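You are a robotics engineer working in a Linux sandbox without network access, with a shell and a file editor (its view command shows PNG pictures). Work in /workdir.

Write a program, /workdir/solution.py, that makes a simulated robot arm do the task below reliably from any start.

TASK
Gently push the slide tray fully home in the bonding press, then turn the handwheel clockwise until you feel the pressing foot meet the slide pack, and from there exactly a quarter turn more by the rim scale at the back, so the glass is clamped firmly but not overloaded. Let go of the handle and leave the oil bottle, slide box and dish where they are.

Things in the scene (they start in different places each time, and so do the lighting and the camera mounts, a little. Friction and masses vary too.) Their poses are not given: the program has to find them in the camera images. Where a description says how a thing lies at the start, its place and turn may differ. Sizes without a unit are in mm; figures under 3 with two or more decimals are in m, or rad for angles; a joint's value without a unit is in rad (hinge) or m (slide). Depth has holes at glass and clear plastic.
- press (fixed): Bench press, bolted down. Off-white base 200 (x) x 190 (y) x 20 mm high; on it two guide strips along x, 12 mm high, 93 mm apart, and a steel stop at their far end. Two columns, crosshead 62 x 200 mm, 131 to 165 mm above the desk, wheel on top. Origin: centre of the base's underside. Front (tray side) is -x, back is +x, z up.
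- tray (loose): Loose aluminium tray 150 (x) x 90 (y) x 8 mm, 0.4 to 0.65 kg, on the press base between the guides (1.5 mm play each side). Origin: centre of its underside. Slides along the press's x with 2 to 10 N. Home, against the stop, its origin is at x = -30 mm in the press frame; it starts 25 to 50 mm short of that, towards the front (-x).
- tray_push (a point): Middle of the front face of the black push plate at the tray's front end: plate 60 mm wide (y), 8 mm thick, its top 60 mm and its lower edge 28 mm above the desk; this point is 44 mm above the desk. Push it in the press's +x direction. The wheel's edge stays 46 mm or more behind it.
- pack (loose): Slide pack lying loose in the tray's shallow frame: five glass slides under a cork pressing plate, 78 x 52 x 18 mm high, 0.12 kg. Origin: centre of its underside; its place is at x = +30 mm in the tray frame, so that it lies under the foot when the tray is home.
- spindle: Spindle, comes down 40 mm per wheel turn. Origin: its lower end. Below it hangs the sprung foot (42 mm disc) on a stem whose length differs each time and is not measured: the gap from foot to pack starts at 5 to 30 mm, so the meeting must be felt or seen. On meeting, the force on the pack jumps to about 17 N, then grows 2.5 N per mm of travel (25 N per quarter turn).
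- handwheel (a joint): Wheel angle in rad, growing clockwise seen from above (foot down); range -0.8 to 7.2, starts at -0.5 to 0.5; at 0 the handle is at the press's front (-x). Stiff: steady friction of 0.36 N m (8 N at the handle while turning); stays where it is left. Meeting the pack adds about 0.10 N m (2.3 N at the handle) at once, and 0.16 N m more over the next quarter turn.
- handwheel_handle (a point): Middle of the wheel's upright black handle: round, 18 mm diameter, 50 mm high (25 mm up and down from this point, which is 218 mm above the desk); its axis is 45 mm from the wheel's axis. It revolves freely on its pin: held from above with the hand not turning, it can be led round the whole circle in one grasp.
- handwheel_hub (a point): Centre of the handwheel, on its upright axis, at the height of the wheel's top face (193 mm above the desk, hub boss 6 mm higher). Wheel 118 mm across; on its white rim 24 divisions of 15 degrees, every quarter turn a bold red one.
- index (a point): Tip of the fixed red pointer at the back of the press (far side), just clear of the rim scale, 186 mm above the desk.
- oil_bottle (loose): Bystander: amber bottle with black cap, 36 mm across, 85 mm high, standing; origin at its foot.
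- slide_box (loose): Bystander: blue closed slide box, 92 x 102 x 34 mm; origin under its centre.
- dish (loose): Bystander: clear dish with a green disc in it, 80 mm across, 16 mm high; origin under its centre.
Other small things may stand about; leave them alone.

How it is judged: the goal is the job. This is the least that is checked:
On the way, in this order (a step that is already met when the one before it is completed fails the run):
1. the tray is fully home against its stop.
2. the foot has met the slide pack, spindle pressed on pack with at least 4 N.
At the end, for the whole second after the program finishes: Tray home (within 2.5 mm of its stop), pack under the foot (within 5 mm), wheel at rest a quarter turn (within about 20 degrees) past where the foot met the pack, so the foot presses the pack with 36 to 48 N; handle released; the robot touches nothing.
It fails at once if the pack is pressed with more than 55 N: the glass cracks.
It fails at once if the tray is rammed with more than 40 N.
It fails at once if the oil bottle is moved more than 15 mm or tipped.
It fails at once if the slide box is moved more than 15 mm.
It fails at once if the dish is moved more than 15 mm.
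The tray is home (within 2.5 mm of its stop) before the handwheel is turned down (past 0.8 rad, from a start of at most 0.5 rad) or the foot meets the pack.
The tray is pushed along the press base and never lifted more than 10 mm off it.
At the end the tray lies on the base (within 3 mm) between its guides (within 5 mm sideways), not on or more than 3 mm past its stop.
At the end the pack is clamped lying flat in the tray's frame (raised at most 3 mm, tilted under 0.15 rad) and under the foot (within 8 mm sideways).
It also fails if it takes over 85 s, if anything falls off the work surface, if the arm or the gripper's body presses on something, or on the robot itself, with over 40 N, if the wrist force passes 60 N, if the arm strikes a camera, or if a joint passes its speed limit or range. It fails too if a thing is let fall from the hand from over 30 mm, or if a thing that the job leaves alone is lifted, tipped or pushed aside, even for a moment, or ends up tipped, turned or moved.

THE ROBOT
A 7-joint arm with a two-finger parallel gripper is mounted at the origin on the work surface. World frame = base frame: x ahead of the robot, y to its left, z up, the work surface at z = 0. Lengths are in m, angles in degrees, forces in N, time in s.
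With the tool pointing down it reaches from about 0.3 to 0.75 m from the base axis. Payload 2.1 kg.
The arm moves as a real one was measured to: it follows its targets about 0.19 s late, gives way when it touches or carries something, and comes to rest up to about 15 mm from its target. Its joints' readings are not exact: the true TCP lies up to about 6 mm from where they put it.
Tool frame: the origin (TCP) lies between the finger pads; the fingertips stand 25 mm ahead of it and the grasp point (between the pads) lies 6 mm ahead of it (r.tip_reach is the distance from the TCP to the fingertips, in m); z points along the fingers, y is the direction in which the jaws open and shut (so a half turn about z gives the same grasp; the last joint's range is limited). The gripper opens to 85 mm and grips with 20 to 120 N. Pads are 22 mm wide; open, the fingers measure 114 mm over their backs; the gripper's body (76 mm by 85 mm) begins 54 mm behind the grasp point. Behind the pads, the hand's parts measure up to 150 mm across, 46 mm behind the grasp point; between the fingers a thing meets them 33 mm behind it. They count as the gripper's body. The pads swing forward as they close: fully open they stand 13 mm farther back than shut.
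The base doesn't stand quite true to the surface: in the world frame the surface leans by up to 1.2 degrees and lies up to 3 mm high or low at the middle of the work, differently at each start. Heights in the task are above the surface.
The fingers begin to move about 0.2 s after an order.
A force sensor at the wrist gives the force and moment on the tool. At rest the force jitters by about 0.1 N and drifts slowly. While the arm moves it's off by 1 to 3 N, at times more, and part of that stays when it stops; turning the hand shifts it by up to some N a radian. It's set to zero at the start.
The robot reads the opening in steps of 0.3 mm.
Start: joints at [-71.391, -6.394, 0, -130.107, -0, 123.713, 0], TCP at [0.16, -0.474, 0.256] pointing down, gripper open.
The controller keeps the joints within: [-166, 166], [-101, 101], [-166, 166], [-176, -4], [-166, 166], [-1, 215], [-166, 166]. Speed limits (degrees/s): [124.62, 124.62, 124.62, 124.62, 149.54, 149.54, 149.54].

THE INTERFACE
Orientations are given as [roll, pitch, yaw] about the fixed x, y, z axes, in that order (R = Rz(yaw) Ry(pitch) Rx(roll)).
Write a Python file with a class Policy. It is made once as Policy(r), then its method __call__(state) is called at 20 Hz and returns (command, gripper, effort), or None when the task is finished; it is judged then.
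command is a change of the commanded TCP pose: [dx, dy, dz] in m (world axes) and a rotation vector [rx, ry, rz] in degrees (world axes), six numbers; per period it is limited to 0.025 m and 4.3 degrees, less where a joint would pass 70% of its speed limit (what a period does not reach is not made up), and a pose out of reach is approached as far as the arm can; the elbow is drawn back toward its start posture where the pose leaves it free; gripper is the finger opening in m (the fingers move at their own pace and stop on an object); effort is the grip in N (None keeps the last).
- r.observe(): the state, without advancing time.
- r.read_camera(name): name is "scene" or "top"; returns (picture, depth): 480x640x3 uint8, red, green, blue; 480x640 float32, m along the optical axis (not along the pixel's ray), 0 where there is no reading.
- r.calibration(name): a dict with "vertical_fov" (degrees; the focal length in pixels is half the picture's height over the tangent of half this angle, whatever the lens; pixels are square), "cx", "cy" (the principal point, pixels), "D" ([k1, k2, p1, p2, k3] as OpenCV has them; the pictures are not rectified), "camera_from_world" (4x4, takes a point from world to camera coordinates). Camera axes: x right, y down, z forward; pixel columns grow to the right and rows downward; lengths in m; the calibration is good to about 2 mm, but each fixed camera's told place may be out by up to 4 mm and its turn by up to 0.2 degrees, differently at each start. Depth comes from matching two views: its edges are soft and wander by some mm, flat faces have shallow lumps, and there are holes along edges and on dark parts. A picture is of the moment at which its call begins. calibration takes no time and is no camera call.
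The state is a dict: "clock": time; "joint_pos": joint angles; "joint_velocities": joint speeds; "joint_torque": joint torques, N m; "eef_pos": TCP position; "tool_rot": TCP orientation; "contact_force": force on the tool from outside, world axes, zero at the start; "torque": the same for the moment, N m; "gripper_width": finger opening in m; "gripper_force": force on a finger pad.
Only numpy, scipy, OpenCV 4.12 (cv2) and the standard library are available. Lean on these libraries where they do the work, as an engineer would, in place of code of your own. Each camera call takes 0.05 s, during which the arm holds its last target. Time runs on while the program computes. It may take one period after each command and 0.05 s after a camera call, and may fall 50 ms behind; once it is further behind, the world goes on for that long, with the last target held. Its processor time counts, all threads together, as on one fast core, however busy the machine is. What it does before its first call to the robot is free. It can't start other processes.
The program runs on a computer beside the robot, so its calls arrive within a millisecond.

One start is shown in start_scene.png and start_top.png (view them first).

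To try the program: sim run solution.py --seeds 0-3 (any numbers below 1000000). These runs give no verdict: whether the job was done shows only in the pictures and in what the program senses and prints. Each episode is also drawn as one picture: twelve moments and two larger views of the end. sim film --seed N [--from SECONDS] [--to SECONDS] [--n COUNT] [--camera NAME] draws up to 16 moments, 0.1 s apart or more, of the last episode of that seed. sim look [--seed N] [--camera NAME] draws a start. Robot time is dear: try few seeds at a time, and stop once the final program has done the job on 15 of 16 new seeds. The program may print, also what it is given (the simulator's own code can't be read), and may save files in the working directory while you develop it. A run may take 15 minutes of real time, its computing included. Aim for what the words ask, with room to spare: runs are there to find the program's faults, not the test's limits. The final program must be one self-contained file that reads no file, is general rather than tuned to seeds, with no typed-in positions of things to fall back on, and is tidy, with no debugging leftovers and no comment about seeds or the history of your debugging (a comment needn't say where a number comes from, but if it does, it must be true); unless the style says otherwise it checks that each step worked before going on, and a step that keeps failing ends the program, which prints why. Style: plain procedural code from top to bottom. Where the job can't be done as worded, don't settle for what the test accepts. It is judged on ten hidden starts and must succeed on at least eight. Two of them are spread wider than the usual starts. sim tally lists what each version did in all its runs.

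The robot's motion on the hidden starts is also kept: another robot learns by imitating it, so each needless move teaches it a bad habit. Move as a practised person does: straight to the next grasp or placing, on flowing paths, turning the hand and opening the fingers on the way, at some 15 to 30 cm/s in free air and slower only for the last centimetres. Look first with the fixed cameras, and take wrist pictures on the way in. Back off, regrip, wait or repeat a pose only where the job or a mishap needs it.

View /workdir/start_scene.png

View /workdir/start_top.png

```bash
cd /workdir; ls -la; sim --help; sim run --help; sim look --help; sim film --help; nproc; python3 -c "import cv2,scipy,matplotlib;print(1)"
```

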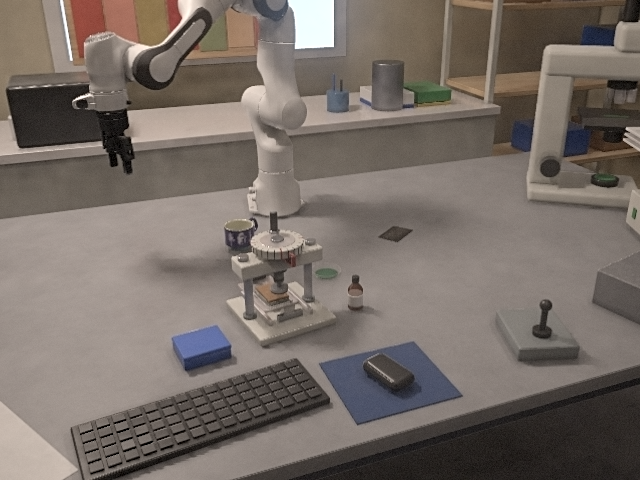

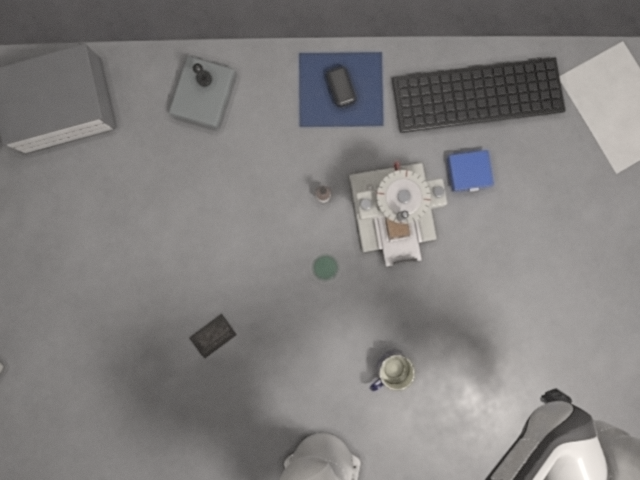

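```text
total 764
drwxr-xr-x  3 agent agent   4096 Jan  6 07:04 .
drwxr-xr-x 23 root  root    4096 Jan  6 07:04 ..
drwxr-xr-x  2 agent agent   4096 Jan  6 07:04 pics
-rw-r--r--  1 agent agent 425650 Jan  1  1970 start_scene.png
-rw-r--r--  1 agent agent 343040 Jan  1  1970 start_top.png
usage: sim [-h] {run,look,film,tally} ...

positional arguments:
  {run,look,film,tally}

options:
  -h, --help            show this help message and exit
usage: sim run [-h] [--seeds SEEDS] [--film] program

positional arguments:
  program

options:
  -h, --help     show this help message and exit
  --seeds SEEDS
  --film
usage: sim look [-h] [--seed SEED] [--camera CAMERA]

options:
  -h, --help       show this help message and exit
  --seed SEED
  --camera CAMERA
usage: sim film [-h] [--seed SEED] [--from START] [--to STOP] [--n N]
                [--camera CAMERA]

options:
  -h, --help       show this help message and exit
  --seed SEED
  --from START
  --to STOP
  --n N
  --camera CAMERA
4
Traceback (most recent call last):
  File "<string>", line 1, in <module>
    import cv2,scipy,matplotlib;print(1)
    ^^^^^^^^^^^^^^^^^^^^^^^^^^^
ModuleNotFoundError: No module named 'matplotlib'
```

```bash
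cd /workdir; mkdir -p data; cat > grab.py <<'E'
import numpy as np, pickle, os
class Policy:
    def __init__(s,r):
        d={}
        for n in("scene","top"):
            d[n]=r.read_camera(n); d[n+"_cal"]=r.calibration(n)
        d["state"]=r.observe()
        k=len(os.listdir("/workdir/data"))
        pickle.dump(d,open(f"/workdir/data/g{k}.pkl","wb"))
        print(k, r.tip_reach, [a for a in dir(r) if a[0]!='_'])
        if k==0: print(d["state"],d["top_cal"],d["scene_cal"])
    def __call__(s,st): return None
E
sim run grab.py --seeds 0-0; sim run grab.py --seeds 1-7; ls data pics; sim tally
```

```text
seed 0: ran (1.4 s)
  peaks (forces smoothed over 0.04 s; joint_speed as a share of its limit): {'wrist_N': 0.06, 'joint_speed': 0.0}
  printed:
    0 0.025 ['MotionError', 'calibration', 'observe', 'read_camera', 'tip_reach']
    {'clock': 0.1, 'joint_pos': array([-7.13898311e+01, -6.40154495e+00,  1.78006926e-03, -1.30081861e+02,
            4.18750524e-04,  1.23714729e+02, -2.23427033e-04]), 'joint_velocities': array([ 0.08640661,  0.05074285,  0.0250896 ,  0.08430788,  0.09729966,
           -0.09465511, -0.00405863]), 'joint_torque': array([-1.24107324e-01, -2.56575254e+01, -1.88647975e-01,  2.24490760e+01,
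            5.59979175e-01,  2.43459283e+00, -1.37264094e-02]), 'eef_pos': array([ 0.15964341, -0.47404114,  0.25658245]), 'tool_rot': array([-1.79999850e+02, -3.44128581e-02, -7.13880710e+01]), 'contact_force': array([-0.00372887, -0.02365474,  0.0346056 ]), 'torque': array([-0.00010892, -0.00820442, -0.01051451]), 'gripper_force': 0.0, 'gripper_width': 0.085316} {'vertical_fov': 51.1095072054698, 'cx': 322.1707693309097, 'cy': 235.19803362199073, 'D': array([-0.04079863,  0.        ,  0.        ,  0.        ,  0.        ]), 'camera_from_world': array([[-0.00593409, -0.99994373, -0.00879356, -0.01248304],
           [-0.99728312,  0.00656353, -0.07337102,  0.56282283],
           [ 0.07342461,  0.00833428, -0.99726595,  1.24625129],
           [ 0.        ,  0.        ,  0.        ,  1.        ]])} {'vertical_fov': 41.04624512646932, 'cx': 336.47386729231357, 'cy': 234.84308340253187, 'D': array([0.01712557, 0.        , 0.        , 0.        , 0.        ]), 'camera_from_world': array([[ 0.37839692,  0.92553677,  0.01405169, -0.2066654 ],
           [ 0.39879221, -0.14930547, -0.90480531, -0.08740993],
           [-0.83533259,  0.34797925, -0.42559359,  2.09055924],
           [ 0.        ,  0.        ,  0.        ,  1.        ]])}
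1 run
seed 1: ran (1.4 s)
  peaks (forces smoothed over 0.04 s; joint_speed as a share of its limit): {'wrist_N': 0.04, 'joint_speed': 0.0}
  printed:
    1 0.025 ['MotionError', 'calibration', 'observe', 'read_camera', 'tip_reach']
seed 2: ran (1.4 s)
  peaks (forces smoothed over 0.04 s; joint_speed as a share of its limit): {'wrist_N': 0.07, 'joint_speed': 0.0}
  printed:
    4 0.025 ['MotionError', 'calibration', 'observe', 'read_camera', 'tip_reach']
seed 3: ran (1.4 s)
  peaks (forces smoothed over 0.04 s; joint_speed as a share of its limit): {'wrist_N': 0.06, 'joint_speed': 0.0}
  printed:
    2 0.025 ['MotionError', 'calibration', 'observe', 'read_camera', 'tip_reach']
seed 4: ran (1.4 s)
  peaks (forces smoothed over 0.04 s; joint_speed as a share of its limit): {'wrist_N': 0.08, 'joint_speed': 0.0}
  printed:
    3 0.025 ['MotionError', 'calibration', 'observe', 'read_camera', 'tip_reach']
seed 5: ran (1.4 s)
  peaks (forces smoothed over 0.04 s; joint_speed as a share of its limit): {'wrist_N': 0.06, 'joint_speed': 0.0}
  printed:
    5 0.025 ['MotionError', 'calibration', 'observe', 'read_camera', 'tip_reach']
seed 6: ran (1.4 s)
  peaks (forces smoothed over 0.04 s; joint_speed as a share of its limit): {'wrist_N': 0.08, 'joint_speed': 0.0}
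  printed:
    6 0.025 ['MotionError', 'calibration', 'observe', 'read_camera', 'tip_reach']
seed 7: ran (1.4 s)
  peaks (forces smoothed over 0.04 s; joint_speed as a share of its limit): {'wrist_N': 0.08, 'joint_speed': 0.0}
  printed:
    5 0.025 ['MotionError', 'calibration', 'observe', 'read_camera', 'tip_reach']
7 run
data:
g0.pkl
g1.pkl
g2.pkl
g3.pkl
g4.pkl
g5.pkl
g6.pkl

pics:
version 1, grab.py: 8 runs, on seeds 0-7; peak wrist force 0 N, highest fall 0 mm, largest shift of a thing to be left alone 0 mm
The program as it stands hasn't run.
```

```bash
cd /workdir; cat > v.py <<'E'
import pickle,numpy as np,cv2,glob
fs=sorted(glob.glob('data/g*.pkl'))
T=[];
for f in fs:
    d=pickle.load(open(f,'rb'))
    T.append(d['top'][0][:,:,::-1])
T.append(T[0]*0)
cv2.imwrite('a.png',np.vstack([np.hstack(T[i:i+2]) for i in (0,2,4,6)]))
d=pickle.load(open(fs[0],'rb'))
o=[]
for n,(x,y) in (('top',(330,140)),('scene',(205,200))):
    im,de=d[n]
    c=cv2.resize(im[y:y+150,x:x+150,::-1],None,fx=5,fy=5,interpolation=cv2.INTER_CUBIC)
    z=de[y:y+150,x:x+150]; lo,hi=np.percentile(z[z>0],[0,99])
    zz=cv2.applyColorMap((np.clip((z-lo)/(hi-lo),0,1)*255).astype('u1'),cv2.COLORMAP_TURBO); zz[z==0]=0
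    o.append(np.hstack([c,cv2.resize(zz,None,fx=5,fy=5,interpolation=0)]))
cv2.imwrite('b.png',np.vstack(o))
E
python3 v.py
```

View /workdir/a.png

View /workdir/b.png

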